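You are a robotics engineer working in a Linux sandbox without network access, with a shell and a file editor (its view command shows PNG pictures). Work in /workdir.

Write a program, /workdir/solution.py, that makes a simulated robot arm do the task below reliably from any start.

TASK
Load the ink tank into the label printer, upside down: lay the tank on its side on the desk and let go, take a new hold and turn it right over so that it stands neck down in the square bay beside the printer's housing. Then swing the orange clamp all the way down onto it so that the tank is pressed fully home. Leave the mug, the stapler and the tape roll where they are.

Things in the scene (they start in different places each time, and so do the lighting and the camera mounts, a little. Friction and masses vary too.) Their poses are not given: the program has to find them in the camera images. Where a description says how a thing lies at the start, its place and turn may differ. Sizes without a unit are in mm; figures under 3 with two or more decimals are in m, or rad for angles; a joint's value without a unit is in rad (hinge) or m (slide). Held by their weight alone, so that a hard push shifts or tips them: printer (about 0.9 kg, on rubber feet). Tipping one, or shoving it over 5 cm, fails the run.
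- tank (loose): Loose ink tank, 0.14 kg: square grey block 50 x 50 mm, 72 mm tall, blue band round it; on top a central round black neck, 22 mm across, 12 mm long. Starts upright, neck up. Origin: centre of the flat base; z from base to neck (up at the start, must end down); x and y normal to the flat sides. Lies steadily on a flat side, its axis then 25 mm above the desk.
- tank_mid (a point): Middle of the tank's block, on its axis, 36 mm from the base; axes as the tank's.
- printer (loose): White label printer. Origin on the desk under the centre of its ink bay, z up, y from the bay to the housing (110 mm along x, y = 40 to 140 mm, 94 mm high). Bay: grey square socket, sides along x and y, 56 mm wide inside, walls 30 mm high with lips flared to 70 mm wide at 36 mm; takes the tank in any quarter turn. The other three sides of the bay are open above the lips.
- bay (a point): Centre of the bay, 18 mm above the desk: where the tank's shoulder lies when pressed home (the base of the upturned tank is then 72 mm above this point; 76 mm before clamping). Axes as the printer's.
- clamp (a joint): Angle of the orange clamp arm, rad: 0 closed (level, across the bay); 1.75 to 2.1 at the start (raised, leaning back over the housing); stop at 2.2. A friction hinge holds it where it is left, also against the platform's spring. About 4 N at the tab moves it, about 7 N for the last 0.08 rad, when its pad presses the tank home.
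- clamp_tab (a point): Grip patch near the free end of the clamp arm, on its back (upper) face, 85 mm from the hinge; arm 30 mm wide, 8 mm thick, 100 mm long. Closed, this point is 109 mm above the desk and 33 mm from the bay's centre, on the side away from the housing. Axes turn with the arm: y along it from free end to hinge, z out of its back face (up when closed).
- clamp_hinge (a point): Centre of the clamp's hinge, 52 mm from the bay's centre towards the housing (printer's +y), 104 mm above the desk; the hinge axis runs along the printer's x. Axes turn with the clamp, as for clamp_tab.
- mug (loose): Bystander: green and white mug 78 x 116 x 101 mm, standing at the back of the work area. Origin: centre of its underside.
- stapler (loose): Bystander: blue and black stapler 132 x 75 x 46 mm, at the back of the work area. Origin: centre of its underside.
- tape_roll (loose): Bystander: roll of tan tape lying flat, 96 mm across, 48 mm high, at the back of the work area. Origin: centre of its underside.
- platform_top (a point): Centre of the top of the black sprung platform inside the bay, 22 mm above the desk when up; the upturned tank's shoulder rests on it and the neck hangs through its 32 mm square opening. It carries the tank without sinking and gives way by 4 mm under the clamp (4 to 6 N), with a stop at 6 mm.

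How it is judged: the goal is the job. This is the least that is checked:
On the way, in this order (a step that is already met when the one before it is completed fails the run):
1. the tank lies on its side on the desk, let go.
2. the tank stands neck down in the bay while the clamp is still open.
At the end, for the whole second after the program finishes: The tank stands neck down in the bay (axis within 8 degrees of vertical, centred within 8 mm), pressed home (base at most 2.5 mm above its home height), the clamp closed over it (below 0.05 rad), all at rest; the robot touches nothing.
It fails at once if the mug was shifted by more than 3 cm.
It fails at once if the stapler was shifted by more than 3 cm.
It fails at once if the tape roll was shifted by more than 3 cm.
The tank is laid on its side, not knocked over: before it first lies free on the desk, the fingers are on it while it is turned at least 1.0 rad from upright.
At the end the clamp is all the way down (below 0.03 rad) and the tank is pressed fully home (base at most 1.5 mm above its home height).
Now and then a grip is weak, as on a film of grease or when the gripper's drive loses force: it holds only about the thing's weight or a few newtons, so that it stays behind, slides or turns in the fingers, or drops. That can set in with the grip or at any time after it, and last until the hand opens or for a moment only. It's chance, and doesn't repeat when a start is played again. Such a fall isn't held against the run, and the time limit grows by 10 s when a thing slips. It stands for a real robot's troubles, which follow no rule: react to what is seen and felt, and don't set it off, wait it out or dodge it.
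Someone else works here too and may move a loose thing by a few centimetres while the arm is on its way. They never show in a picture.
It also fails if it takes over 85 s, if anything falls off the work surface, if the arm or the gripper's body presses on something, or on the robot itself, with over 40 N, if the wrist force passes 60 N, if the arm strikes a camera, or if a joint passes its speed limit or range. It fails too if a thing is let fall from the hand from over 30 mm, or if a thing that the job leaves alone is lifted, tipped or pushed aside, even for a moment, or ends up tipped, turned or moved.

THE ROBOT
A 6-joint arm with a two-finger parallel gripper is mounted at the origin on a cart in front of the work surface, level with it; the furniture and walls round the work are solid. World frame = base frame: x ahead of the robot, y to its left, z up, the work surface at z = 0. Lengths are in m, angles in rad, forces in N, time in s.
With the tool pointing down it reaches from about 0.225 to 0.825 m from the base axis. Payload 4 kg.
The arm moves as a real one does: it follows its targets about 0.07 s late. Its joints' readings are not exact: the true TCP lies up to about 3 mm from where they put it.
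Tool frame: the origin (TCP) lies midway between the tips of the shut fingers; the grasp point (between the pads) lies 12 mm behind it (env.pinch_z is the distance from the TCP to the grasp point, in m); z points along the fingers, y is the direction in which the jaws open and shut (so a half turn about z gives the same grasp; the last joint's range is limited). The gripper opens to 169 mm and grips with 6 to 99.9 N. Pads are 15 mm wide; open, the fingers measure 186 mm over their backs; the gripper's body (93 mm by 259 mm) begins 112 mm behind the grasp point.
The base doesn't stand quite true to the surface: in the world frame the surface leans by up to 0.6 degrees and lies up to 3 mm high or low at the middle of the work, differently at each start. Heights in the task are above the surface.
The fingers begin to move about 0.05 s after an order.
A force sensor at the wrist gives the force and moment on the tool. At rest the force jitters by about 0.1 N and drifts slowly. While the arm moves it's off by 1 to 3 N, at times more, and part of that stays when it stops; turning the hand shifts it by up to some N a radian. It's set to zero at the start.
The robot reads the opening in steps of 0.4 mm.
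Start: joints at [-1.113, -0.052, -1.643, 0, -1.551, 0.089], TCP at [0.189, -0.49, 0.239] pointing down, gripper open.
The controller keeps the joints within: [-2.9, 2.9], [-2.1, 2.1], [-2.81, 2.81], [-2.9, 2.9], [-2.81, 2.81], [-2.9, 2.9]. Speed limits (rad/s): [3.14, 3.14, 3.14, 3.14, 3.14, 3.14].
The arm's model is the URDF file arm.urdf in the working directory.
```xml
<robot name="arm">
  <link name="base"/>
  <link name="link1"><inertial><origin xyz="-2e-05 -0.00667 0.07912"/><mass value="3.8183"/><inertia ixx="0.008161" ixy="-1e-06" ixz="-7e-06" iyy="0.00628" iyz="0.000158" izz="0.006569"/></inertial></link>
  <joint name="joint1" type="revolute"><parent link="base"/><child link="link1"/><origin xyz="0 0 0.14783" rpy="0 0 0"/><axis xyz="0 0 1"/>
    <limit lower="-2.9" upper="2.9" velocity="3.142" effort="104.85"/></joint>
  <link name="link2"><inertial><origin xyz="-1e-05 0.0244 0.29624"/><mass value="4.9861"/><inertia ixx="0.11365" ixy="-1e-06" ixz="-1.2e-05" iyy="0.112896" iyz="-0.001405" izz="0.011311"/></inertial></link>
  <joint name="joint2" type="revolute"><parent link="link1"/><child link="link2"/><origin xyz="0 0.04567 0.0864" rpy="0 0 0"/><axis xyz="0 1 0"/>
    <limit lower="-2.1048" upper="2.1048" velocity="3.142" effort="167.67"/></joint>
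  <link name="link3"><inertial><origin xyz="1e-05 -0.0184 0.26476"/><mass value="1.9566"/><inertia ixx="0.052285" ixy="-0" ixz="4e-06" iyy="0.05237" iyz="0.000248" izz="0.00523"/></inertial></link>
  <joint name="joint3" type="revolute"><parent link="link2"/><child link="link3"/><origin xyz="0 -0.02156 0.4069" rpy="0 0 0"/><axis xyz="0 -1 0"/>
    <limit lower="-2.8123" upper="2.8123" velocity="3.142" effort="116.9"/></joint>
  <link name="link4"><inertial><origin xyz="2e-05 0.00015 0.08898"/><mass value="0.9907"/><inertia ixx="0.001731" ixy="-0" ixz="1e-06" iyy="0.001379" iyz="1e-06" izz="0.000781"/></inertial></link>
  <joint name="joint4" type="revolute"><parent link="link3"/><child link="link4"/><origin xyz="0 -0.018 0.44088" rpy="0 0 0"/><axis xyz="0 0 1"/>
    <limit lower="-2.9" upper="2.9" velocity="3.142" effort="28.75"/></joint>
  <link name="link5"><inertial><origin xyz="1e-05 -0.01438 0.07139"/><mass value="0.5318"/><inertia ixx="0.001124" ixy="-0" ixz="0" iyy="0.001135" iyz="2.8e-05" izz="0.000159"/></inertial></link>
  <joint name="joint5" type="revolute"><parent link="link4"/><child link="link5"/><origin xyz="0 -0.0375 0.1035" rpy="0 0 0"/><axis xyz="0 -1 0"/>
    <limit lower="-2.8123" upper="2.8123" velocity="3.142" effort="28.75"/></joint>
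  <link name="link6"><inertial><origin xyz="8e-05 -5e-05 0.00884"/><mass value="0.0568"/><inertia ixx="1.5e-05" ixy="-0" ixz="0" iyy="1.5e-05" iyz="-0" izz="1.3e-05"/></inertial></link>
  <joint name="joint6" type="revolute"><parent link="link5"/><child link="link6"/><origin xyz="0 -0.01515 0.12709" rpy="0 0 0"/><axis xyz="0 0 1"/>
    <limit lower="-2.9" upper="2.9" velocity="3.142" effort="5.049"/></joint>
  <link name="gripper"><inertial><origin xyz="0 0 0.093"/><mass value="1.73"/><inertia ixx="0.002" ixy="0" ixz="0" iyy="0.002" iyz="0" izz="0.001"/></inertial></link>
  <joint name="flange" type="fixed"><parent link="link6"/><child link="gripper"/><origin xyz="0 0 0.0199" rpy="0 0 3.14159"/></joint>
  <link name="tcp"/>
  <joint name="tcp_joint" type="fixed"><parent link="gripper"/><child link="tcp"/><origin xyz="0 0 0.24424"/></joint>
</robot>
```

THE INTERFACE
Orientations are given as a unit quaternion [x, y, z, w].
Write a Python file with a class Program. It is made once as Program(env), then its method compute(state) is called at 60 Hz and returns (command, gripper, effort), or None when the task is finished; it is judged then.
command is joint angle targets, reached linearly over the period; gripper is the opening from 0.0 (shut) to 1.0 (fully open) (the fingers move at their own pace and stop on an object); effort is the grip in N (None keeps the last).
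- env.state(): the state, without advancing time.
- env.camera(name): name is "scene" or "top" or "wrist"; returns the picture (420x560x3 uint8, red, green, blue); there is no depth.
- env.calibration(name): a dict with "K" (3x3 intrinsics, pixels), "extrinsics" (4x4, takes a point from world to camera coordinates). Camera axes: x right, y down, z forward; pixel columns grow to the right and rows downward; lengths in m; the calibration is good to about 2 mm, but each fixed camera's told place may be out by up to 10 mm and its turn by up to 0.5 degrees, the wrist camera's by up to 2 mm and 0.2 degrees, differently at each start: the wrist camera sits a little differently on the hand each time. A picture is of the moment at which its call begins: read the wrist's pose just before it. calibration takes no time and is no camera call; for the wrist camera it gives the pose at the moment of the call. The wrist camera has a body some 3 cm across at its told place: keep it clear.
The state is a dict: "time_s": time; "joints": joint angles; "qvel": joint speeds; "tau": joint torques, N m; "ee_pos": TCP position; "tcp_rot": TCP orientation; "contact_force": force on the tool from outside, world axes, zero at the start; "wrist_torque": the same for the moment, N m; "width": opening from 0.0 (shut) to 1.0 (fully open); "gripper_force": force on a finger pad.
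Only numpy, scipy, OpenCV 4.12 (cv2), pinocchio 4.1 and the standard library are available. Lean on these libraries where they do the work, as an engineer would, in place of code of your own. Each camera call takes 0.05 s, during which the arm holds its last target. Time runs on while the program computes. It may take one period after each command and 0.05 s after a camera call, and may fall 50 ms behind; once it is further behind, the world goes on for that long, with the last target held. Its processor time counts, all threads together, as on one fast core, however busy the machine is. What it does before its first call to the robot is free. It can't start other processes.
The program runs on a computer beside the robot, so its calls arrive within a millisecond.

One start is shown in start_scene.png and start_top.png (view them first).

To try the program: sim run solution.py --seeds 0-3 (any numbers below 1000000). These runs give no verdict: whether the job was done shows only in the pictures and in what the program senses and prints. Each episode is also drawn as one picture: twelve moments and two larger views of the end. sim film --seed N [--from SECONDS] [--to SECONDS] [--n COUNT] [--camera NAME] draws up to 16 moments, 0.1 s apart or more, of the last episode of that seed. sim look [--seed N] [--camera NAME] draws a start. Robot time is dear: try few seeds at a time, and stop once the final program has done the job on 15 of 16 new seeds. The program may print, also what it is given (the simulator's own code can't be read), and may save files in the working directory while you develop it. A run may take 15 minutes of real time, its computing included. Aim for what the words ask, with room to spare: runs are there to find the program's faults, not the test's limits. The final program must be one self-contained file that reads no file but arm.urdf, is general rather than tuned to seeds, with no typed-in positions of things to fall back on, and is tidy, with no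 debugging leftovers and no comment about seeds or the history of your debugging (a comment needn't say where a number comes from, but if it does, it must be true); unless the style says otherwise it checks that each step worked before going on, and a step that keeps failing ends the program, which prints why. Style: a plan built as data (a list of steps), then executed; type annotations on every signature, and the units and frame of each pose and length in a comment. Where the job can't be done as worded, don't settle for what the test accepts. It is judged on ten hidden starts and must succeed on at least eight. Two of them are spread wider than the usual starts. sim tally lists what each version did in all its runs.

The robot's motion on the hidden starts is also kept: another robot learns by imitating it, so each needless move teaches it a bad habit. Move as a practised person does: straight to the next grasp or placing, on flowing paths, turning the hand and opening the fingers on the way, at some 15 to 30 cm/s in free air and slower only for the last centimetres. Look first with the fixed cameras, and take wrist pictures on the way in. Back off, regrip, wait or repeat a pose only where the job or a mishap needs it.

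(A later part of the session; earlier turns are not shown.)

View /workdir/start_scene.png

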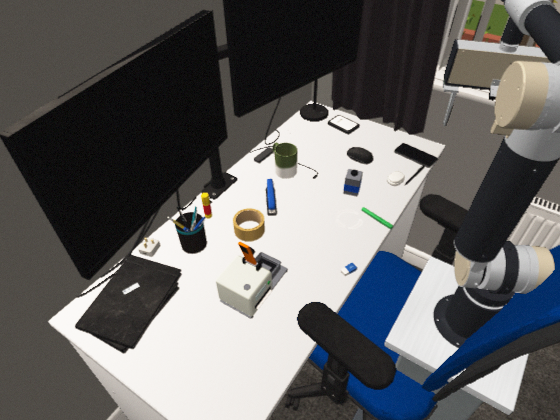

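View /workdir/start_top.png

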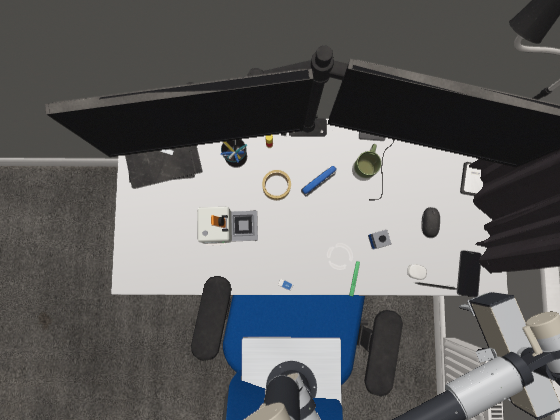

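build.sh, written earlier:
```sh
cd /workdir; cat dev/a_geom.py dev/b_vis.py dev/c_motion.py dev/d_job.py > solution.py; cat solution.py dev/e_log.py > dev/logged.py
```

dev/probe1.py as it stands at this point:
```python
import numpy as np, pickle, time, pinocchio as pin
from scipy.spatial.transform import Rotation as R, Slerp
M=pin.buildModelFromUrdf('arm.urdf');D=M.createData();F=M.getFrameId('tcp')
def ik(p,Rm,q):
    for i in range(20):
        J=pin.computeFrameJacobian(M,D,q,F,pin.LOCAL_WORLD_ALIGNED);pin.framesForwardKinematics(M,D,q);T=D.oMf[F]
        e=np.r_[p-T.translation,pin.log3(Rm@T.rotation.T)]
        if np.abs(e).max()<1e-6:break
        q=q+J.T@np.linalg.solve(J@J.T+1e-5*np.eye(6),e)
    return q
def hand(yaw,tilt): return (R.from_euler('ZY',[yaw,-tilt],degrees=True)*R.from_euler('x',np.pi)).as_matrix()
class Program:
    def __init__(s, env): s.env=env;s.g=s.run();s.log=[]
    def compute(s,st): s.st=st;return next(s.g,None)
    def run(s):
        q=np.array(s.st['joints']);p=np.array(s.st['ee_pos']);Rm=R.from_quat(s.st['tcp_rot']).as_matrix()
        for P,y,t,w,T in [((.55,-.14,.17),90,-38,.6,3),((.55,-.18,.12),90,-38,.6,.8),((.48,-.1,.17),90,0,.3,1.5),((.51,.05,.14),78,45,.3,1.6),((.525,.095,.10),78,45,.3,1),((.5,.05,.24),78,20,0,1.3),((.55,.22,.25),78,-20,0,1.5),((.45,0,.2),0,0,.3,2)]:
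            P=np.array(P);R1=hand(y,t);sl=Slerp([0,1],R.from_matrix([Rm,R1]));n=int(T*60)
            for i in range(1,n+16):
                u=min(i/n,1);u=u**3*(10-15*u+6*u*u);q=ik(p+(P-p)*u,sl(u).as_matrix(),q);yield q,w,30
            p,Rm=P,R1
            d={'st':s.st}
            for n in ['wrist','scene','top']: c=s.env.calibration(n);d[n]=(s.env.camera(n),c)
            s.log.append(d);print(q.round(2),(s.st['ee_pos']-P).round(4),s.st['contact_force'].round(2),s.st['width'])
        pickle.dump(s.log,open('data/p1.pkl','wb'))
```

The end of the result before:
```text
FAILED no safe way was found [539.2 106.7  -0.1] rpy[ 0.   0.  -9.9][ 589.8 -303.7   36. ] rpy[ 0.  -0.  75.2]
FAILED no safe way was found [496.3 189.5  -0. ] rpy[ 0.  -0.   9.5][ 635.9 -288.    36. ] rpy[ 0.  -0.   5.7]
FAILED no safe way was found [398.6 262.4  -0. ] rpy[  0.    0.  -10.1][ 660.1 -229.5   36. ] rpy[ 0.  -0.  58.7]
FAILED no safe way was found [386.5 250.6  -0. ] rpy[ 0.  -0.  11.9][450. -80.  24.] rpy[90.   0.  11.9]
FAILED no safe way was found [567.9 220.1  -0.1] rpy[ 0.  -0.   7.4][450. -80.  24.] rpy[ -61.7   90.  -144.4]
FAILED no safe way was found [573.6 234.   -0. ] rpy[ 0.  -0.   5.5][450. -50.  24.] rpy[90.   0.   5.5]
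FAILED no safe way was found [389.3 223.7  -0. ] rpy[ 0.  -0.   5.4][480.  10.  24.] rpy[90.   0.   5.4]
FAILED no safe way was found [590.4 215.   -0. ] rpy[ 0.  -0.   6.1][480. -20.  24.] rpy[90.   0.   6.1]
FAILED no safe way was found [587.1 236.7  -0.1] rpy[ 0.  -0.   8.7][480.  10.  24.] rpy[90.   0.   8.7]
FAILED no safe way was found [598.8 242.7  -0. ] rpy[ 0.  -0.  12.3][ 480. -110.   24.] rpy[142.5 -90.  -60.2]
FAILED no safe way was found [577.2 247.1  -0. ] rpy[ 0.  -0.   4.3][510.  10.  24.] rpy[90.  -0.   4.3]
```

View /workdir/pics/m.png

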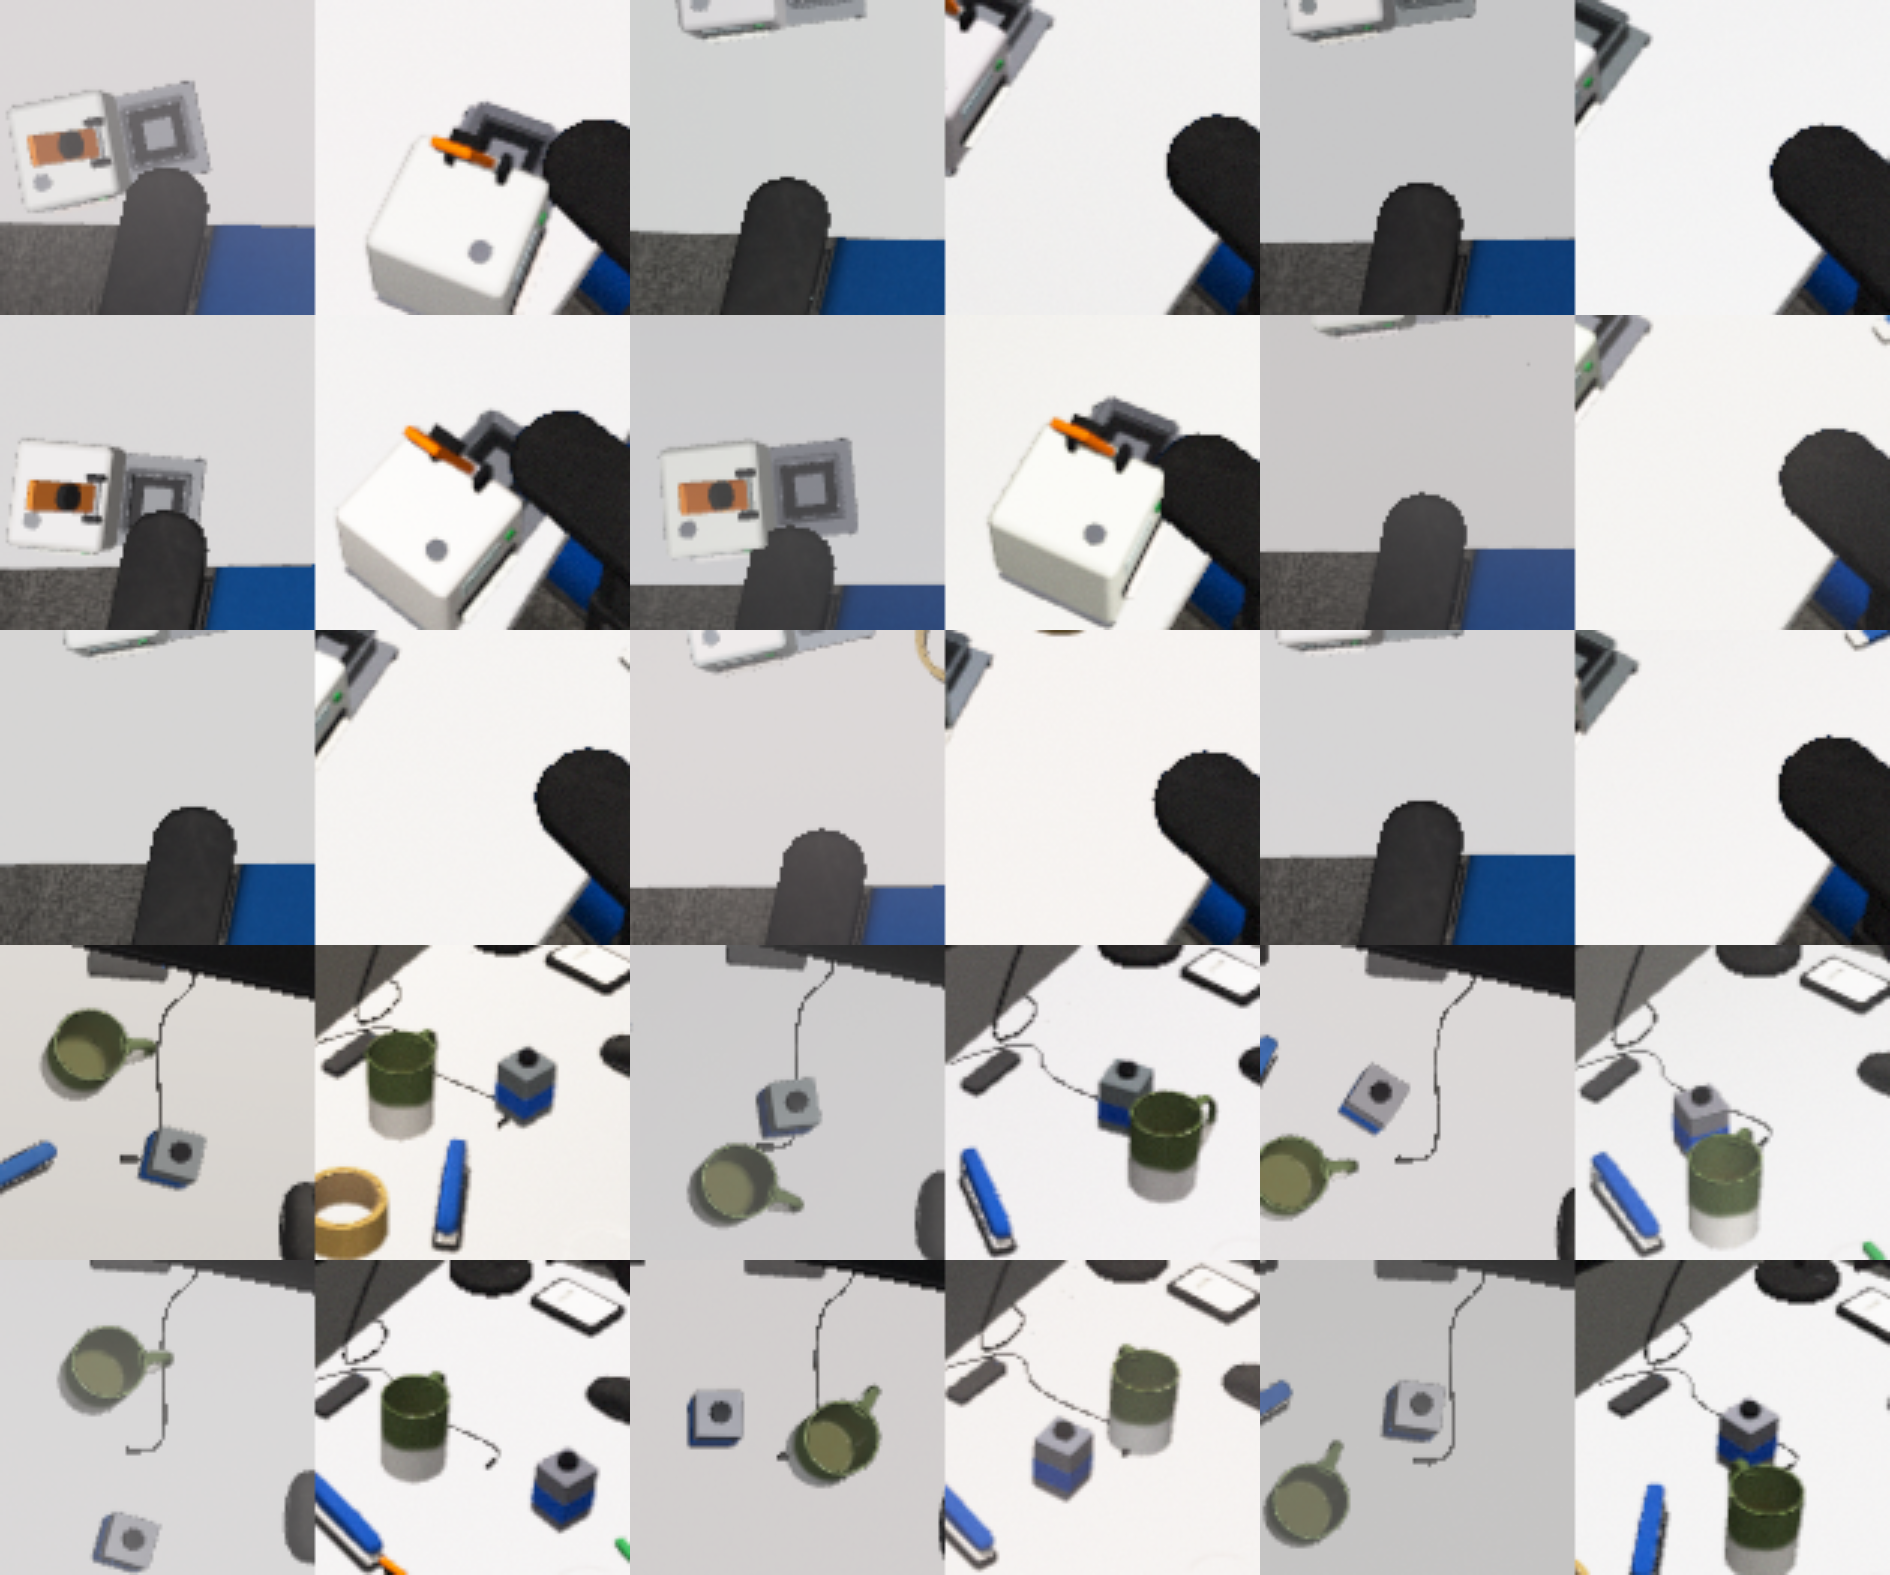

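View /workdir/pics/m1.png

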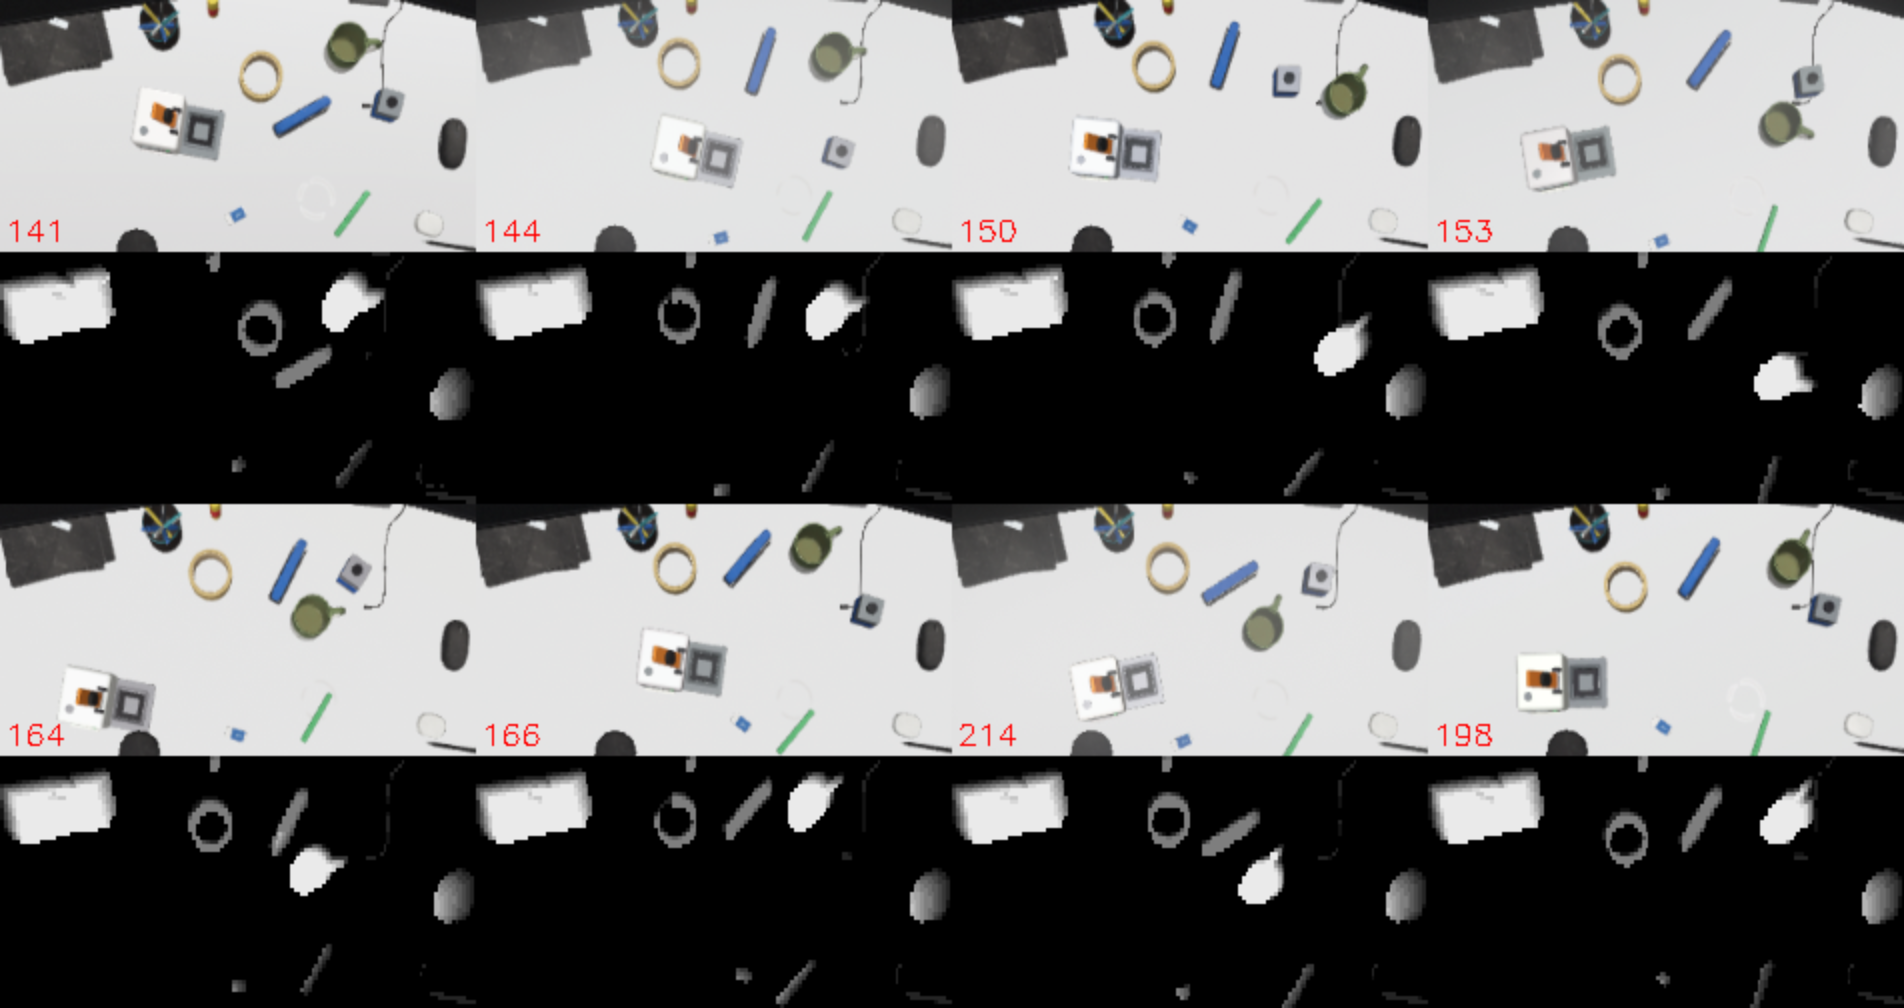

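```bash
cd /workdir; cat > dev/t9.py <<'E'
exec(open('dev/u.py').read())
Q=pickle.load(open('data/p1.pkl','rb'));I=[]
for i in (3,4,5,6):
    v=View(*Q[i]['wrist'],TANK);c=v.pixels(np.array([.745,.18,.1]));w=200;S=700;J=draw(v,[],c,w,S);k=S/w
    for z,col in ((0,(0,255,0)),(.1,(0,0,255)),(.15,(255,0,255))):
        a=np.linspace(0,6.3,40)
        for p in v.pixels(np.c_[.745+.042*np.cos(a),.18+.042*np.sin(a),z+0*a]): cv2.circle(J,tuple(((p-c)*k+S/2).astype(int).tolist()),1,col,-1)
    I.append(J)
sheet(I,2)
if len(sys.argv)>1:
  for pts in eval(sys.argv[1]):
    A=0;B=0
    for n,(x,y) in pts.items():
        v=View(*Q[3+n]['wrist'],TANK);c=v.pixels(np.array([.745,.18,.1]));p=(np.array([x%700,y%700])-350)/3.5+c;r=np.linalg.solve(v.projection[:,:3],[*p,1]);r/=np.linalg.norm(r);P=np.eye(3)-np.outer(r,r);A=A+P;B=B+P@v.eye
    print(np.linalg.solve(A,B))
E
python dev/t9.py
```

View /workdir/pics/m.png

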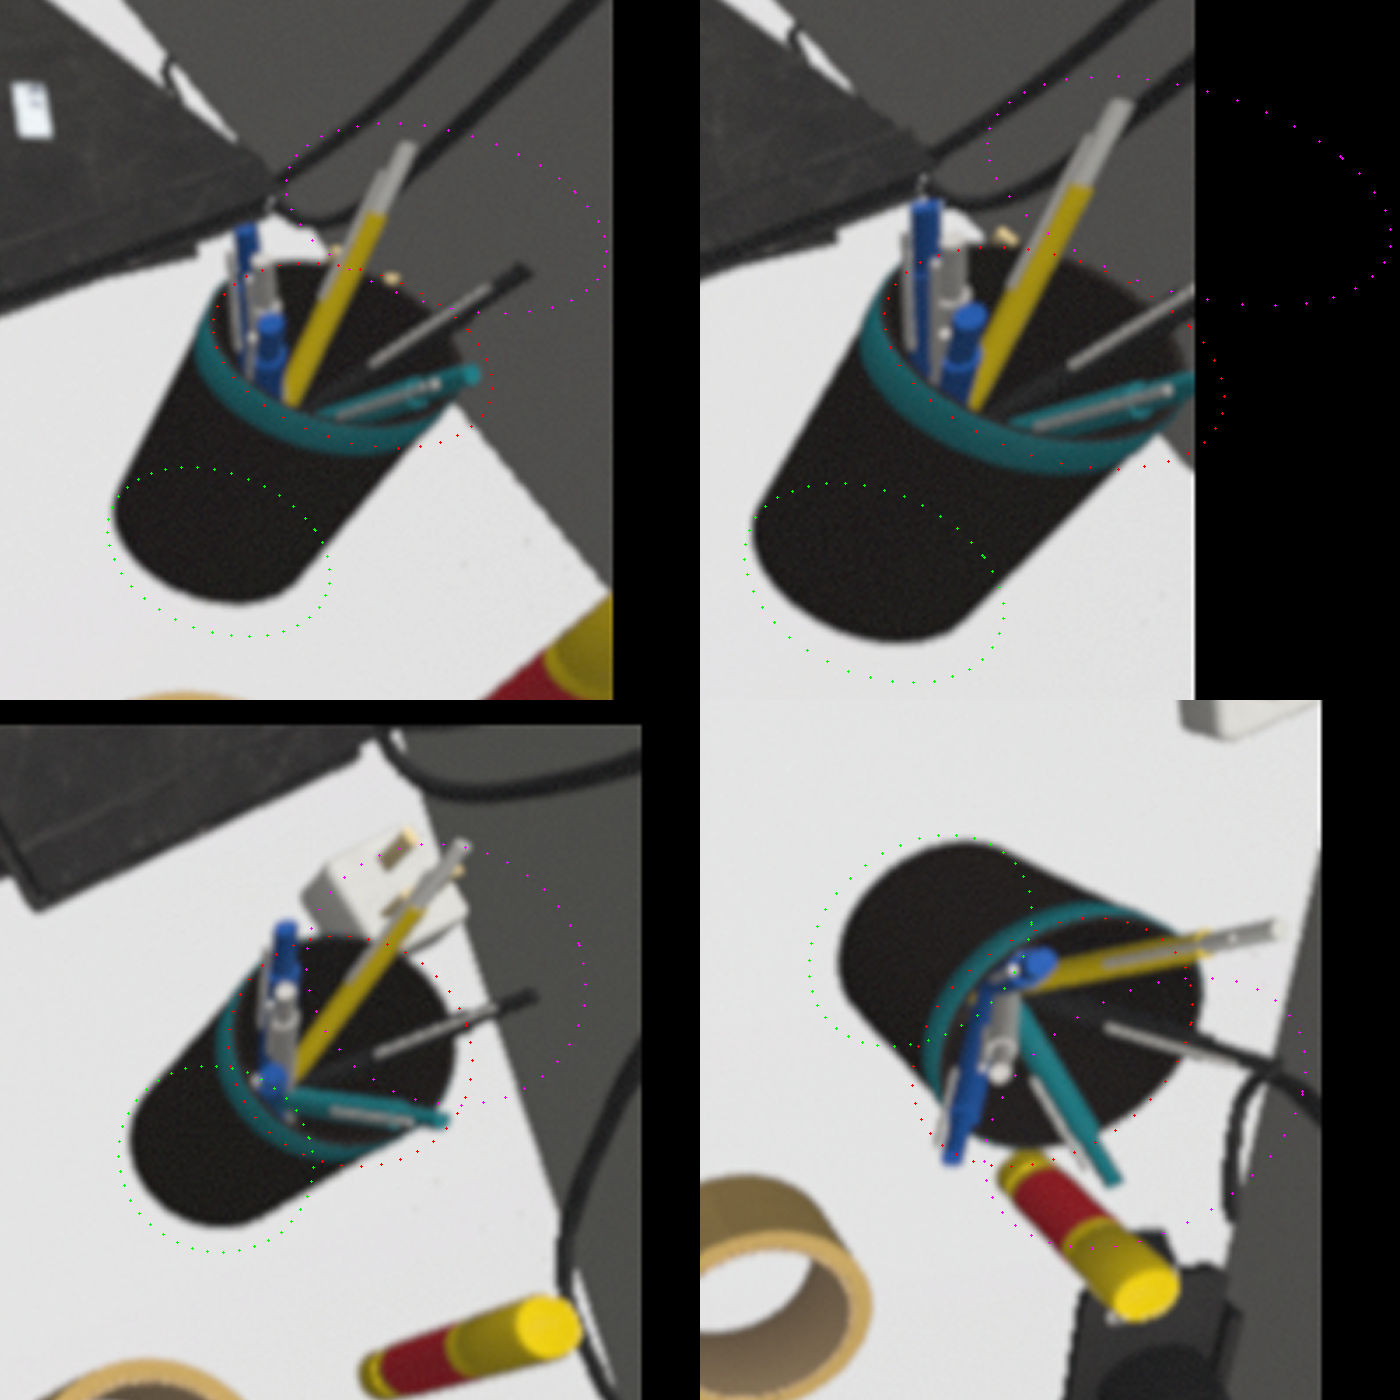

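```bash
cd /workdir; cat dev/a_geom.py dev/b_vis.py
```

```bash
cd /workdir; cat dev/c_motion.py; cat dev/dry.py dev/build.sh dev/ed.py
```

```bash
cd /workdir; cat dev/d_job.py
```

```text
"""Load the ink tank into the label printer neck down, and close the clamp over it.

The tank is turned over in two quarter turns about the jaw axis: it is taken with the hand leaning
one way, laid down with the hand leaning the other way, and taken anew after the open hand has
swung back. The shut fingers then push the clamp along its arc. PLAN, at the end, lists the steps.

Units: m, rad, N and s, unless a comment says px. A Pose is a 4x4 matrix. Frames:
  world    the robot's base: x ahead, y left, z up, the desk near z = 0
  hand     the tool's axes (z along the fingers, y along the jaws, x towards the wrist camera),
           with the origin at the grasp point
  tank     origin in the middle of the block, z towards the neck
  printer  origin on the desk under the bay, y towards the housing, z up
  clamp    origin in the hinge, y from the free end to the hinge, z out of the back face
"""
from __future__ import annotations

from collections import Counter, deque
from collections.abc import Callable, Generator, Iterable, Sequence
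from functools import partial
from itertools import product
from typing import Any, NamedTuple

import cv2
import numpy as np
import pinocchio as pin
from scipy import ndimage
from scipy.interpolate import BPoly
from scipy.optimize import least_squares

cv2.setNumThreads(1)

Array = np.ndarray
Pose = np.ndarray
Vector = Sequence[float] | np.ndarray
Action = Generator[None, None, Any]  # yields once per control period

X, Y, Z = np.eye(3)
QUARTER = np.pi / 2
PERIOD = 1 / 60  # s


class StepFailed(Exception):
    """A step did not work; the message says what was seen or felt."""


# ---------------------------------------------------------------------------------- geometry

def shift(offset: Vector) -> Pose:
    """Translation by offset (m)."""
    pose = np.eye(4)
    pose[:3, 3] = offset
    return pose


def turn(rotvec: Vector) -> Pose:
    """Rotation by a rotation vector (rad)."""
    pose = np.eye(4)
    pose[:3, :3] = pin.exp3(np.asarray(rotvec, float))
    return pose


def placed(pose: Pose, position: Vector) -> Pose:
    """The orientation of pose at another position (m, in the frame that pose is given in)."""
    return shift(position - pose[:3, 3]) @ pose


def apply(pose: Pose, points: Array) -> Array:
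    """Points (m) taken from the pose's own frame to the frame it is given in."""
    return points @ pose[:3, :3].T + pose[:3, 3]


def relative(frame: Pose, pose: Pose) -> Pose:
    """The pose as seen from frame, both being given in one common frame."""
    return np.linalg.solve(frame, pose)


def distance(a: Pose, b: Pose) -> float:
    """Distance (m) between two poses."""
    return float(np.linalg.norm(a[:3, 3] - b[:3, 3]))


def angle(a: Pose, b: Pose) -> float:
    """Angle (rad) between two poses."""
    return float(np.linalg.norm(pin.log3(a[:3, :3].T @ b[:3, :3])))


def between(a: Pose, b: Pose, share: float) -> Pose:
    """The pose a share of the straight way from a to b."""
    turned = a @ turn(share * pin.log3(a[:3, :3].T @ b[:3, :3]))
    return shift(share * (b[:3, 3] - a[:3, 3])) @ turned


def azimuth(direction: Vector) -> float:
    """Angle (rad) of a world direction about the vertical, from world x."""
    return float(np.arctan2(direction[1], direction[0]))


def hand_pose(position: Vector, heading: float, tilt: float) -> Pose:
    """Hand in the world (m) with level jaws and its camera side facing the azimuth heading (rad).

    The fingers point down, and towards that heading by tilt (rad).
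    """
    return shift(position) @ turn(heading * Z) @ turn(-tilt * Y) @ turn(np.pi * X)


# ------------------------------------------------------------------------------------ shapes

WHITE, GREY, BLACK, BLUE, ORANGE, HIDDEN = range(6)  # paints; the first three by falling brightness


class Shape(NamedTuple):
    """A union of painted boxes."""

    poses: Array   # (n, 4, 4) each box's centre in the shape's frame, m
    halves: Array  # (n, 3) half sizes, m
    paints: Array  # (n,)

    def at(self, pose: Pose) -> Shape:
        """This shape in the frame that pose is given in."""
        return Shape(pose @ self.poses, self.halves, self.paints)

    def local(self, points: Array) -> Array:
        """Points (k, 3; m, shape's frame) in the frame of every box, as (n, 3, k)."""
        return self.poses[:, :3, :3].transpose(0, 2, 1) @ (points.T - self.poses[:, :3, 3:])

    def gap(self, points: Array) -> Array:
        """Distance (m) of each point (m, shape's frame) from the shape; negative inside."""
        beyond = np.abs(self.local(points)) - self.halves[..., None]
        outside = np.linalg.norm(np.maximum(beyond, 0), axis=1)
        return (outside + np.minimum(beyond.max(1), 0)).min(0)

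    def cast(self, eye: Array, targets: Array) -> tuple[Array, Array, Array]:
        """First hits of rays from eye to targets (m, shape's frame); a miss ends on the white desk.

        Returns the share of the way, the paint, and how level (0 to 1) the face is.
        """
        start = self.local(eye[None]).astype(np.float32)
        pace = 1 / (self.local(targets).astype(np.float32) - start + 1e-12)
        middle, spread = -start * pace, np.abs(pace) * self.halves[..., None].astype(np.float32)
        faces = middle - spread
        enter = faces.max(1)
        enter[(enter > (middle + spread).min(1)) | (enter < 0)] = np.inf
        first, part = enter.min(0), enter.argmin(0)
        level = np.abs(self.poses[part, 2, faces[part, :, np.arange(len(part))].argmax(1)])
        hit = np.isfinite(first)
        return first, np.where(hit, self.paints[part], WHITE), np.where(hit, level, 1)

    def edges(self, spacing: float) -> tuple[Array, Array]:
        """Points (m, shape's frame) spacing (m) apart on all edges, and their boxes' axes.

        Of the three axes given for each point, the first runs along the edge.
        """
        order = np.array([[0, 1, 2], [1, 2, 0], [2, 0, 1]]).repeat(4, 0)
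        axes = self.poses[:, :3, :3].transpose(0, 2, 1)[:, order].reshape(-1, 3, 3)
        signs = np.tile([[1, 1, 1], [1, 1, -1], [1, -1, 1], [1, -1, -1]], (3, 1))
        ends = (self.halves[:, order] * signs).reshape(-1, 3)
        counts = np.ceil(2 * ends[:, 0] / spacing).astype(int)
        edge = np.arange(len(counts)).repeat(counts)
        rank = np.arange(len(edge)) - (counts.cumsum() - counts)[edge]
        offsets = ends[edge]
        offsets[:, 0] *= (2 * rank + 1) / counts[edge] - 1
        points = self.poses[edge // 12, :3, 3] + np.einsum("ki,kij->kj", offsets, axes[edge])
        return points, axes[edge]


def box(low: Vector, high: Vector, paint: int = HIDDEN) -> Shape:
    """One box between two corners (m, shape's frame)."""
    low, high = np.array(low), np.array(high)
    return Shape(shift((low + high) / 2)[None], np.abs(high - low)[None] / 2, np.array([paint]))


def union(*shapes: Shape) -> Shape:
    """Shapes in one common frame, joined."""
    return Shape(*(np.concatenate(field) for field in zip(*shapes)))


def ring(shape: Shape, count: int, step: float) -> Shape:
    """Copies of a shape, each turned by a further step (rad) about z."""
    return union(*(shape.at(turn(k * step * Z)) for k in range(count)))


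def peg(radius: float, bottom: float, top: float, paint: int = HIDDEN) -> Shape:
    """An eight-sided stand-in for a cylinder on the z axis (m)."""
    flat, side = 0.975 * radius, 0.404 * radius
    return ring(box((-flat, -side, bottom), (flat, side, top), paint), 4, QUARTER / 2)


TANK_WIDTH = 0.050   # m
TANK_HALF = 0.036    # m, from the tank's middle to its base or its shoulder
NECK_END = 0.048     # m, from the tank's middle to the end of its neck
TANK_BEVEL = 0.0025  # m, radius of the block's edges
TANK = union(        # m, tank frame
    box((-0.025, -0.025, -TANK_HALF), (0.025, 0.025, TANK_HALF), GREY),
    box((-0.0251, -0.0251, -0.0198), (0.0251, 0.0251, 0.0076), BLUE),
    peg(0.011, TANK_HALF, NECK_END, BLACK))

LIP_TOP = 0.036       # m, printer z
PLATFORM_TOP = 0.022  # m, printer z
HOUSING = box((-0.055, 0.040, 0.002), (0.055, 0.140, 0.094))  # m, printer frame
PRINTER = union(      # m, printer frame
    HOUSING,
    box((-0.050, 0.045, 0.090), (0.050, 0.135, 0.0942), WHITE),                  # lid
    box((-0.050, -0.046, 0.004), (0.050, 0.044, 0.008), GREY),                   # base plate
    ring(box((-0.033, 0.028, 0.008), (0.033, 0.033, 0.030), GREY), 4, QUARTER),  # bay walls
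    ring(box((-0.034, 0, -0.0003), (0.034, 0.010, 0), GREY)                      # flared lips
         .at(shift((0, 0.028, 0.030)) @ turn(0.709 * X)), 4, QUARTER),
    ring(box((-0.027, 0.016, 0.019), (0.027, 0.027, PLATFORM_TOP), BLACK), 4, QUARTER),
    box((-0.025, 0.044, 0.094), (-0.017, 0.061, 0.113), BLACK),                  # hinge cheeks
    box((0.017, 0.044, 0.094), (0.025, 0.061, 0.113), BLACK))

HINGE = np.array([0, 0.052, 0.104])  # m, printer frame
CLAMP_LENGTH = 0.100                 # m, from the hinge
CLAMP_TAB = 0.085                    # m, from the hinge
CLAMP_BACK = 0.005                   # m, clamp z of the back face
CLAMP_RAISED = 1.93                  # rad, middle of its range at the start
CLAMP = union(                       # m, clamp frame
    box((-0.015, -CLAMP_LENGTH, -0.003), (0.015, -0.005, CLAMP_BACK), ORANGE),
    box((-0.011, -0.099, 0), (0.011, -0.069, CLAMP_BACK + 0.0002), BLACK),       # grip patch
    peg(0.014, -0.014, -0.003, BLACK).at(shift((0, -0.052, 0))))


def clamp_pose(printer: Pose, opening: float) -> Pose:
    """The clamp, raised by opening (rad), in the frame that the printer's pose is given in."""
    return printer @ shift(HINGE) @ turn(-opening * X)


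def hand_shape(opening: float) -> Shape:
    """Gripper and wrist (m, hand frame) with the pads opening (m) apart."""
    pad = opening / 2
    finger = union(box((-0.009, pad, -0.030), (0.009, pad + 0.010, 0.012)),
                   box((-0.012, pad, -0.112), (0.012, pad + 0.015, -0.030)),
                   box((-0.028, pad + 0.008, -0.135), (0.028, pad + 0.070, -0.112)))
    return union(ring(finger, 2, np.pi),
                 box((-0.034, -0.130, -0.215), (0.034, 0.130, -0.135)),
                 box((-0.045, -0.045, -0.435), (0.045, 0.045, -0.215)))


HAND_ENVELOPE = union(  # m, hand frame: what else must be kept clear
    box((-0.047, -0.130, -0.165), (0.034, 0.130, -0.112)),   # body
    box((-0.065, -0.030, -0.170), (-0.034, 0.030, -0.120)),  # fitting on the body's back
    box((0.055, -0.040, -0.232), (0.095, 0.000, -0.192)))     # wrist camera

BEYOND_DESK = union(  # m, world: where the background is not white
    box((-9, -9, -0.02), (0.30, 9, -0.01)), box((0.85, -9, -0.02), (9, 9, -0.01)),
    box((0, -9, -0.02), (1, -0.58, -0.01)), box((0, 0.57, -0.02), (1, 9, -0.01)))

FURNITURE = union(  # m, world: keep-out zones round the fixed furniture
    box((0, -0.05, 0.245), (0.10, 0.56, 0.62)).at(shift((0.762, -0.03, 0)) @ turn(0.135 * Z)),  # monitors
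    box((0, -0.56, 0.260), (0.10, 0.03, 0.64)).at(shift((0.775, -0.10, 0)) @ turn(-0.23 * Z)),
    box((0.35, -0.80, 0), (0.90, -0.57, 1.0)),    # curtain
    peg(0.048, 0, 0.16).at(shift((0.745, 0.18, 0))),  # pen pot
    peg(0.043, 0, 0.068).at(shift((0.300, 0.245, 0))),  # armrests
    box((0.08, 0.20, 0), (0.30, 0.31, 0.068)),
    box((0.00, -0.37, 0), (0.25, -0.23, 0.065)))


# ------------------------------------------------------------------------------------ vision

WORK_AREA = np.array([[0.30, -0.50], [0.80, 0.55]])  # m, world x and y: the desk within reach
GOOD_MATCH = 0.68  # least agreement between a shape and a picture that counts as seeing it
SURE_MATCH = 0.84  # agreement at which no other guess is tried
PALETTE = np.array([[1, 1, 1], [0.64, 0.65, 0.67], [0.25, 0.25, 0.25], [0.17, 0.45, 0.92], [1.05, 0.55, 0.1],
                    [0.8, 0.8, 0.8]])  # each paint on a level face, the desk being 1
FEATURES = np.float32([[0.3, -0.7], [0.4, 0], [0.3, 0.7]])  # brightness and blueness from red, green, blue
CONTRASTS = np.array([[-0.3, -0.4, -0.3]] * 3 + [[-1, 0, 1], [1, 0, -1]])  # what sets each paint apart


class Match(NamedTuple):
    """A shape found in a picture."""

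    score: float  # agreement with the picture, 0 to 1
    pose: Pose    # m, world


class Outline(NamedTuple):
    """Points on the edges that a shape shows to a camera."""

    points: Array     # (k, 3) m, world
    normals: Array    # (k, 2) unit vectors in the picture
    paints: Array     # (k,) the more striking of the paints on the two sides
    senses: Array     # (k,) 1 if that paint lies ahead along the normal, -1 if behind, 0 if unknown


def best(matches: Iterable[Match]) -> Match:
    """The match that agrees best; one of score 0 if there is none."""
    return max(matches, key=lambda match: match.score, default=Match(0.0, np.eye(4)))


def agreement(pair: Sequence[Match]) -> float:
    """Mean score of a thing's matches in the two fixed views."""
    return sum(match.score for match in pair) / 2


class View:
    """One picture with its calibration, in which known shapes are found and fitted."""

    def __init__(self, picture: Array, calibration: dict[str, Any], hand: Shape) -> None:
        """The hand (m, world) is what hides a part of the picture."""
        extrinsics = np.asarray(calibration["extrinsics"])
        self.projection = np.asarray(calibration["K"]) @ extrinsics[:3]  # world m to px
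        self.eye = np.linalg.inv(extrinsics)[:3, 3]                      # m, world
        self.unknown = union(hand, BEYOND_DESK)                          # m, world
        self.picture = picture.astype(np.float32)
        xs, ys = np.meshgrid(*np.linspace(*WORK_AREA, 30).T)
        desk = self.colours(np.dstack([xs, ys, 0 * xs])).reshape(-1, 3)
        desk = desk[np.isfinite(desk[:, 0])]
        self.picture /= np.percentile(desk, 85, axis=0).astype(np.float32) + 1 if len(desk) else 255

    def pixels(self, points: Array) -> Array:
        """Where points (m, world) appear, in px."""
        image = points @ self.projection[:, :3].T + self.projection[:, 3]
        return image[..., :2] / np.maximum(image[..., 2:], 1e-3)

    def sample(self, pixels: Array) -> Array:
        """Colours on a grid of pixels (px), the desk being 1; NaN outside the picture."""
        return cv2.remap(self.picture, pixels.astype(np.float32), None, cv2.INTER_LINEAR,
                         borderValue=(np.nan,) * 3)

    def colours(self, points: Array) -> Array:
        """Colours seen towards a grid of points (m, world)."""
        return self.sample(self.pixels(points))

    def blobs(self, paint: int, height: float) -> list[Array]:
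        """Centres (m, world) of the patches of a paint at a height (m), the largest first."""
        cell = 0.004  # m
        xs, ys = np.meshgrid(*(np.arange(low, high, cell) for low, high in WORK_AREA.T))
        light = self.colours(np.dstack([xs, ys, 0 * xs + height])) ** 2  # glare cancels in its differences
        red, green, blue = np.moveaxis(light, -1, 0)
        mask = {GREY: green < 0.78,
                BLUE: blue - np.maximum(red, green) > 0.06,
                ORANGE: red - green > np.maximum(green - blue, 0.1)}[paint]
        _, _, stats, centres = cv2.connectedComponentsWithStats(mask.astype(np.uint8))
        areas = stats[1:, cv2.CC_STAT_AREA]
        return [np.append(WORK_AREA[0] + cell * centres[1 + k], height)
                for k in np.argsort(-areas) if 8 <= areas[k] <= 600]

    def search(self, shape: Shape, guesses: Sequence[Pose], reach: float,
               others: Sequence[Shape] = (), cell: float = 0.003) -> list[Match]:
        """Correlate a drawing of each guess with the picture, up to reach (m) across the line of sight.

        The guesses (world) share one position and are drawn in steps of cell (m); others (world) may
        hide the shape. Returns the best place for each guess, the best of all first.
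        """
        centre = guesses[0][:3, 3]
        across = np.linalg.svd((centre - self.eye)[None])[2][1:]
        size = np.linalg.norm(np.abs(shape.poses[:, :3, 3]) + shape.halves, axis=1)
        half, slack = int(size[shape.paints % HIDDEN != WHITE].max() / cell) + 3, int(reach / cell)
        steps = cell * np.arange(-half - slack, half + slack + 1)
        screen = centre + np.dstack(np.meshgrid(steps, steps, indexing="ij")) @ across
        seen = self.colours(screen) @ FEATURES
        side = 2 * half + 1
        window = np.s_[slack:slack + side, slack:slack + side]
        targets = screen[window].reshape(-1, 3)
        cover = union(self.unknown, *others).cast(self.eye, targets)[0].reshape(side, side)
        cover[np.isnan(seen[window][..., 0])] = 0
        seen = np.nan_to_num(seen)
        matches = []
        for guess in guesses:
            depth, paints, level = (part.reshape(side, side) for part in shape.at(guess).cast(self.eye, targets))
            drawn = paints % HIDDEN != WHITE
            counted = cv2.dilate(np.uint8(drawn), np.ones((5, 5))) * ((depth <= cover) & (paints != HIDDEN))
            if counted[drawn].sum() < 0.2 * drawn.sum() + 10:
                matches.append(Match(0.0, guess))
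                continue
            drawing = np.float32(PALETTE[paints] * (0.58 + 0.42 * level[..., None])) @ FEATURES
            scores = cv2.matchTemplate(seen, cv2.GaussianBlur(drawing, (3, 3), 0.5), cv2.TM_CCOEFF_NORMED,
                                       mask=counted)
            scores = np.where(np.abs(scores) <= 1, scores, 0)
            peak = np.array(np.unravel_index(scores.argmax(), scores.shape))
            matches.append(Match(float(scores.max()), shift(cell * (peak - slack) @ across) @ guess))
        return sorted(matches, key=lambda match: -match.score)

    def at_height(self, pose: Pose, height: float) -> Pose:
        """A pose (world) moved along its line of sight to a height (m, world z)."""
        ray = pose[:3, 3] - self.eye
        return placed(pose, self.eye + ray * (height - self.eye[2]) / ray[2])

    def outline(self, shape: Shape, others: Sequence[Shape], bevel: float) -> Outline:
        """The visible edges of a shape (world) among others (world), rounded to a radius bevel (m)."""
        points, axes = shape.edges(0.006)
        scene = union(shape, self.unknown, *(other._replace(paints=0 * other.paints + HIDDEN) for other in others))
        slack = 0.0005 / np.linalg.norm(points[0] - self.eye)
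        middle = np.array(self.picture.shape[1::-1]) / 2  # px
        visible = (np.abs(self.pixels(points) - middle) < middle - 4).all(1)
        visible &= scene.cast(self.eye, points)[0] > 1 - slack
        points, axes = points[visible], axes[visible]
        sideways = np.cross(axes[:, 0], points - self.eye)
        sideways /= np.linalg.norm(sideways, axis=1, keepdims=True)
        (near, before, _), (far, after, _) = (scene.cast(self.eye, points + step * sideways) for step in (-5e-4, 5e-4))
        strongest = np.maximum(before % HIDDEN, after % HIDDEN)
        sense = 1.0 * (after == strongest) - (before == strongest)
        sense[(strongest == GREY) & (np.maximum(before, after) == HIDDEN)] = 0
        covered = ((before == HIDDEN) & (near < 1 + 4 * slack)) | ((after == HIDDEN) & (far < 1 + 4 * slack))
        creased = (near + far > 2 + 1.5 * slack) & (bevel == 0)  # a rounded crease shifts with the light
        keep = (strongest != WHITE) & ~covered & ((before != after) | creased)
        rounding = bevel * (np.abs(np.einsum("kij,kj->ki", axes, sideways)).sum(1) - 1) * (strongest == GREY)
        inward = 1.0 * (before % HIDDEN == WHITE) - (after % HIDDEN == WHITE)
        points = points + sideways * (rounding * inward)[:, None]
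        along, aside = (self.pixels(points + 1e-3 * way) - self.pixels(points) for way in (axes[:, 0], sideways))
        normals = along[:, ::-1] * [1, -1] / np.linalg.norm(along, axis=1, keepdims=True)
        normals *= np.sign((normals * aside).sum(1, keepdims=True))
        return Outline(points[keep], normals[keep], strongest[keep], sense[keep])

    def borders(self, outline: Outline, reach: float) -> tuple[Array, Array]:
        """Which points of an outline have a border in the picture within reach (px), and where (px)."""
        steps = np.arange(-reach - 1.5, reach + 1.6, 0.5)
        pixels = self.pixels(outline.points)
        colours = self.sample(pixels[:, None] + steps[:, None] * outline.normals[:, None])
        profile = np.einsum("ksc,kc->ks", colours ** 2, CONTRASTS[outline.paints])  # blur is even in linear light
        slope = np.nan_to_num(profile[:, 4:] - profile[:, :-4])
        slope = np.where(outline.senses[:, None] == 0, np.abs(slope), outline.senses[:, None] * slope)
        left, middle, right = slope[:, :-2], slope[:, 1:-1], slope[:, 2:]
        peaks = (middle >= left) & (middle > right) & (middle > 0.03)
        merit = peaks * np.minimum(middle, 0.15) / (1 + (steps[3:-3] / reach) ** 2)
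        offsets = steps[3:-3] + 0.25 * (right - left) / np.maximum(2 * middle - left - right, 1e-6)
        offset = np.take_along_axis(offsets * peaks, merit.argmax(1)[:, None], 1)
        return peaks.any(1), pixels + offset * outline.normals

    def fit(self, shape: Shape, guess: Pose, spread: Vector, others: Sequence[Shape] = (),
            axes: Pose = np.eye(4), bevel: float = 0.0) -> Match:
        """Refine a guess (world) by the shape's borders; returns agreement and pose (world).

        Spread is how far the guess may be out along (m) and about (rad) the given axes (world).
        """
        pivot = placed(axes, guess[:3, 3])
        local = relative(pivot, guess)
        freedom = np.diag(spread)[:, np.flatnonzero(spread)]

        def posed(values: Array) -> Pose:
            twist = freedom @ values
            return pivot @ shift(twist[:3]) @ turn(twist[3:]) @ local

        def misfit(values: Array, points: Array, normals: Array, targets: Array) -> Array:
            errors = ((self.pixels(apply(posed(values), points)) - targets) * normals).sum(1)  # px
            return np.append(errors / (1 + (errors / 0.6) ** 2) ** 0.35, values)

        values = np.zeros(freedom.shape[1])
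        scale = np.linalg.norm(self.pixels(guess[:3, 3] + 0.001 * np.eye(3)) - self.pixels(guess[:3, 3]),
                               axis=1).max()  # px per mm
        for reach in (5 * scale, 2.5 * scale, 0):  # px
            pose = posed(values)
            outline = self.outline(shape.at(pose), others, bevel)
            if len(outline.points) < 12:
                return Match(0.0, guess)
            found, targets = self.borders(outline, max(round(reach), 2))
            data = apply(np.linalg.inv(pose), outline.points[found]), outline.normals[found], targets[found]
            values = least_squares(misfit, values, args=data, method="lm", ftol=1e-3).x
        pose = posed(values)
        met = (np.abs(misfit(values, *data)[:-len(values)]) < 0.7).sum() / max((found | (outline.senses != 0)).sum(), 12)
        return Match(0.65 * self.search(shape, [pose], 0, others)[0].score + 0.35 * met, pose)

    def shows_marks(self, tank: Pose) -> bool:
        """Whether the band or the neck is just where a tank at this pose (world) has it.

        Only borders that run along the jaws count, as a slip in the fingers moves no others.
        """
        outline = self.outline(TANK.at(tank), (), TANK_BEVEL)
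        if not len(outline.points):
            return False
        found, targets = self.borders(outline, 2)
        met = found & (np.linalg.norm(targets - self.pixels(outline.points), axis=1) < 1.2)  # px
        marks = [met[(np.abs(outline.normals[:, 1]) > 0.7) & (outline.paints == paint)]
                 for paint in (BLUE, BLACK)]
        return any(len(mark) >= 12 and mark.mean() > 0.7 for mark in marks)

    def track(self, shape: Shape, last: Pose, others: Sequence[Shape] = (), bevel: float = 0.0) -> Match:
        """Find a shape that may have slid and turned on the desk from its last pose (world)."""
        rise = 0.003 if np.linalg.norm(last[:3, 3] - self.eye) < 0.7 else 0  # m; only near views tell
        found = []
        for yaws in ([0], [-0.7, -0.45, -0.2, 0.2, 0.45, 0.7]):  # rad
            guesses = [placed(turn(yaw * Z) @ last, last[:3, 3]) for yaw in yaws]
            rough = self.at_height(self.search(shape, guesses, 0.06, others, 0.004)[0].pose, last[2, 3])
            found.append(self.fit(shape, rough, (0.01, 0.01, rise, 0, 0, 0.2), others, bevel=bevel))
            if found[-1].score > (GOOD_MATCH if distance(found[-1].pose, last) < 0.015 else SURE_MATCH):
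                break
        return best(found)

    def find_tank(self, seeds: Iterable[Array], stances: Sequence[Pose]) -> Match:
        """The tank resting on the desk near one of the seeds (m, world), in one of the stances."""
        rough = [match for seed in seeds for match in
                 self.search(TANK, [placed(stance, seed) for stance in stances], 0.04, cell=0.004)[:3]]
        return best(self.fit(TANK, self.at_height(pose, pose[2, 3] - tank_bottom(pose)),
                             (0.01, 0.01, 0.001, 0, 0, 0.2), bevel=TANK_BEVEL)
                    for _, pose in sorted(rough, key=lambda match: -match.score)[:4])

    def find_leaning_tank(self, seeds: Iterable[Array], others: Sequence[Shape]) -> Match:
        """The tank in any attitude near one of the seeds (m, world), among others (world)."""
        rough = [match for seed in seeds for match in
                 self.search(TANK, [placed(stance, seed) for stance in LEANING], 0.04, others, 0.005)[:8]]
        spread = (0.02, 0.02, 0.02, 0.3, 0.3, 0.3)
        closer = [self.fit(TANK, pose, spread, others, bevel=TANK_BEVEL)
                  for _, pose in sorted(rough, key=lambda match: -match.score)[:8]]
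        score, pose = best(self.fit(TANK, pose, spread, others, bevel=TANK_BEVEL) for _, pose in closer)
        edges = TANK.edges(0.005)[0]
        for height in pose[2, 3] + np.arange(-0.01, 0.03, 0.001):  # its distance: it rests on something
            rested = self.at_height(pose, height)
            if tank_bottom(rested) > -0.002 and union(*others).gap(apply(rested, edges)).min() > -0.001:
                return Match(score, rested)
        return Match(score, pose)

    def find_printer(self) -> Match:
        """The printer, turned any way round its raised orange clamp."""
        clamp = clamp_pose(np.eye(4), CLAMP_RAISED)
        middle = apply(clamp, -CLAMP_LENGTH / 2 * Y)  # m, printer frame
        whole = union(PRINTER, CLAMP.at(clamp)).at(shift(-HINGE))
        found = []
        for seed in self.blobs(ORANGE, middle[2])[:3]:
            guesses = [shift((*seed[:2], HINGE[2])) @ turn(k * YAW_STEP * Z) for k in range(24)]
            rough = self.at_height(self.search(whole, guesses, 0.05, cell=0.007)[0].pose, HINGE[2])
            found.append(self.track(PRINTER, rough @ shift(-HINGE)))
            if found[-1].score > GOOD_MATCH:
                break
        return best(found)


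def tank_bottom(tank: Pose) -> float:
    """Height (m, world z) of the lowest point of a tank (world)."""
    up = tank[2, :3]
    block = TANK_WIDTH / 2 * np.abs(up[:2]).sum() + TANK_HALF * abs(up[2])
    return float(tank[2, 3] - max(block, -NECK_END * up[2]))


def settled(tank: Pose) -> Pose:
    """A tank (world) after it has rocked onto the face that was most nearly underneath."""
    axis = tank[:3, np.abs(tank[2, :3]).argmax()]
    flat = placed(turn(np.cross(np.sign(axis[2]) * axis, Z)) @ tank, tank[:3, 3])
    return shift((tank_bottom(tank) - tank_bottom(flat)) * Z) @ flat


YAW_STEP = QUARTER / 6  # rad; the stances below are orientations of the tank in the world
UPRIGHT = [turn(k * YAW_STEP * Z) for k in range(6)]
RESTING = (UPRIGHT + [stance @ turn(np.pi * X) for stance in UPRIGHT]
           + [turn(k * YAW_STEP * Z) @ turn(QUARTER * X) for k in range(24)])
LEANING = [turn(yaw * Z) @ turn(pitch * X) @ turn(roll * Z) for yaw, pitch, roll in
           product(np.arange(16) * QUARTER / 4, np.arange(1, 9) * QUARTER / 4, np.arange(3) * QUARTER / 3)]
```

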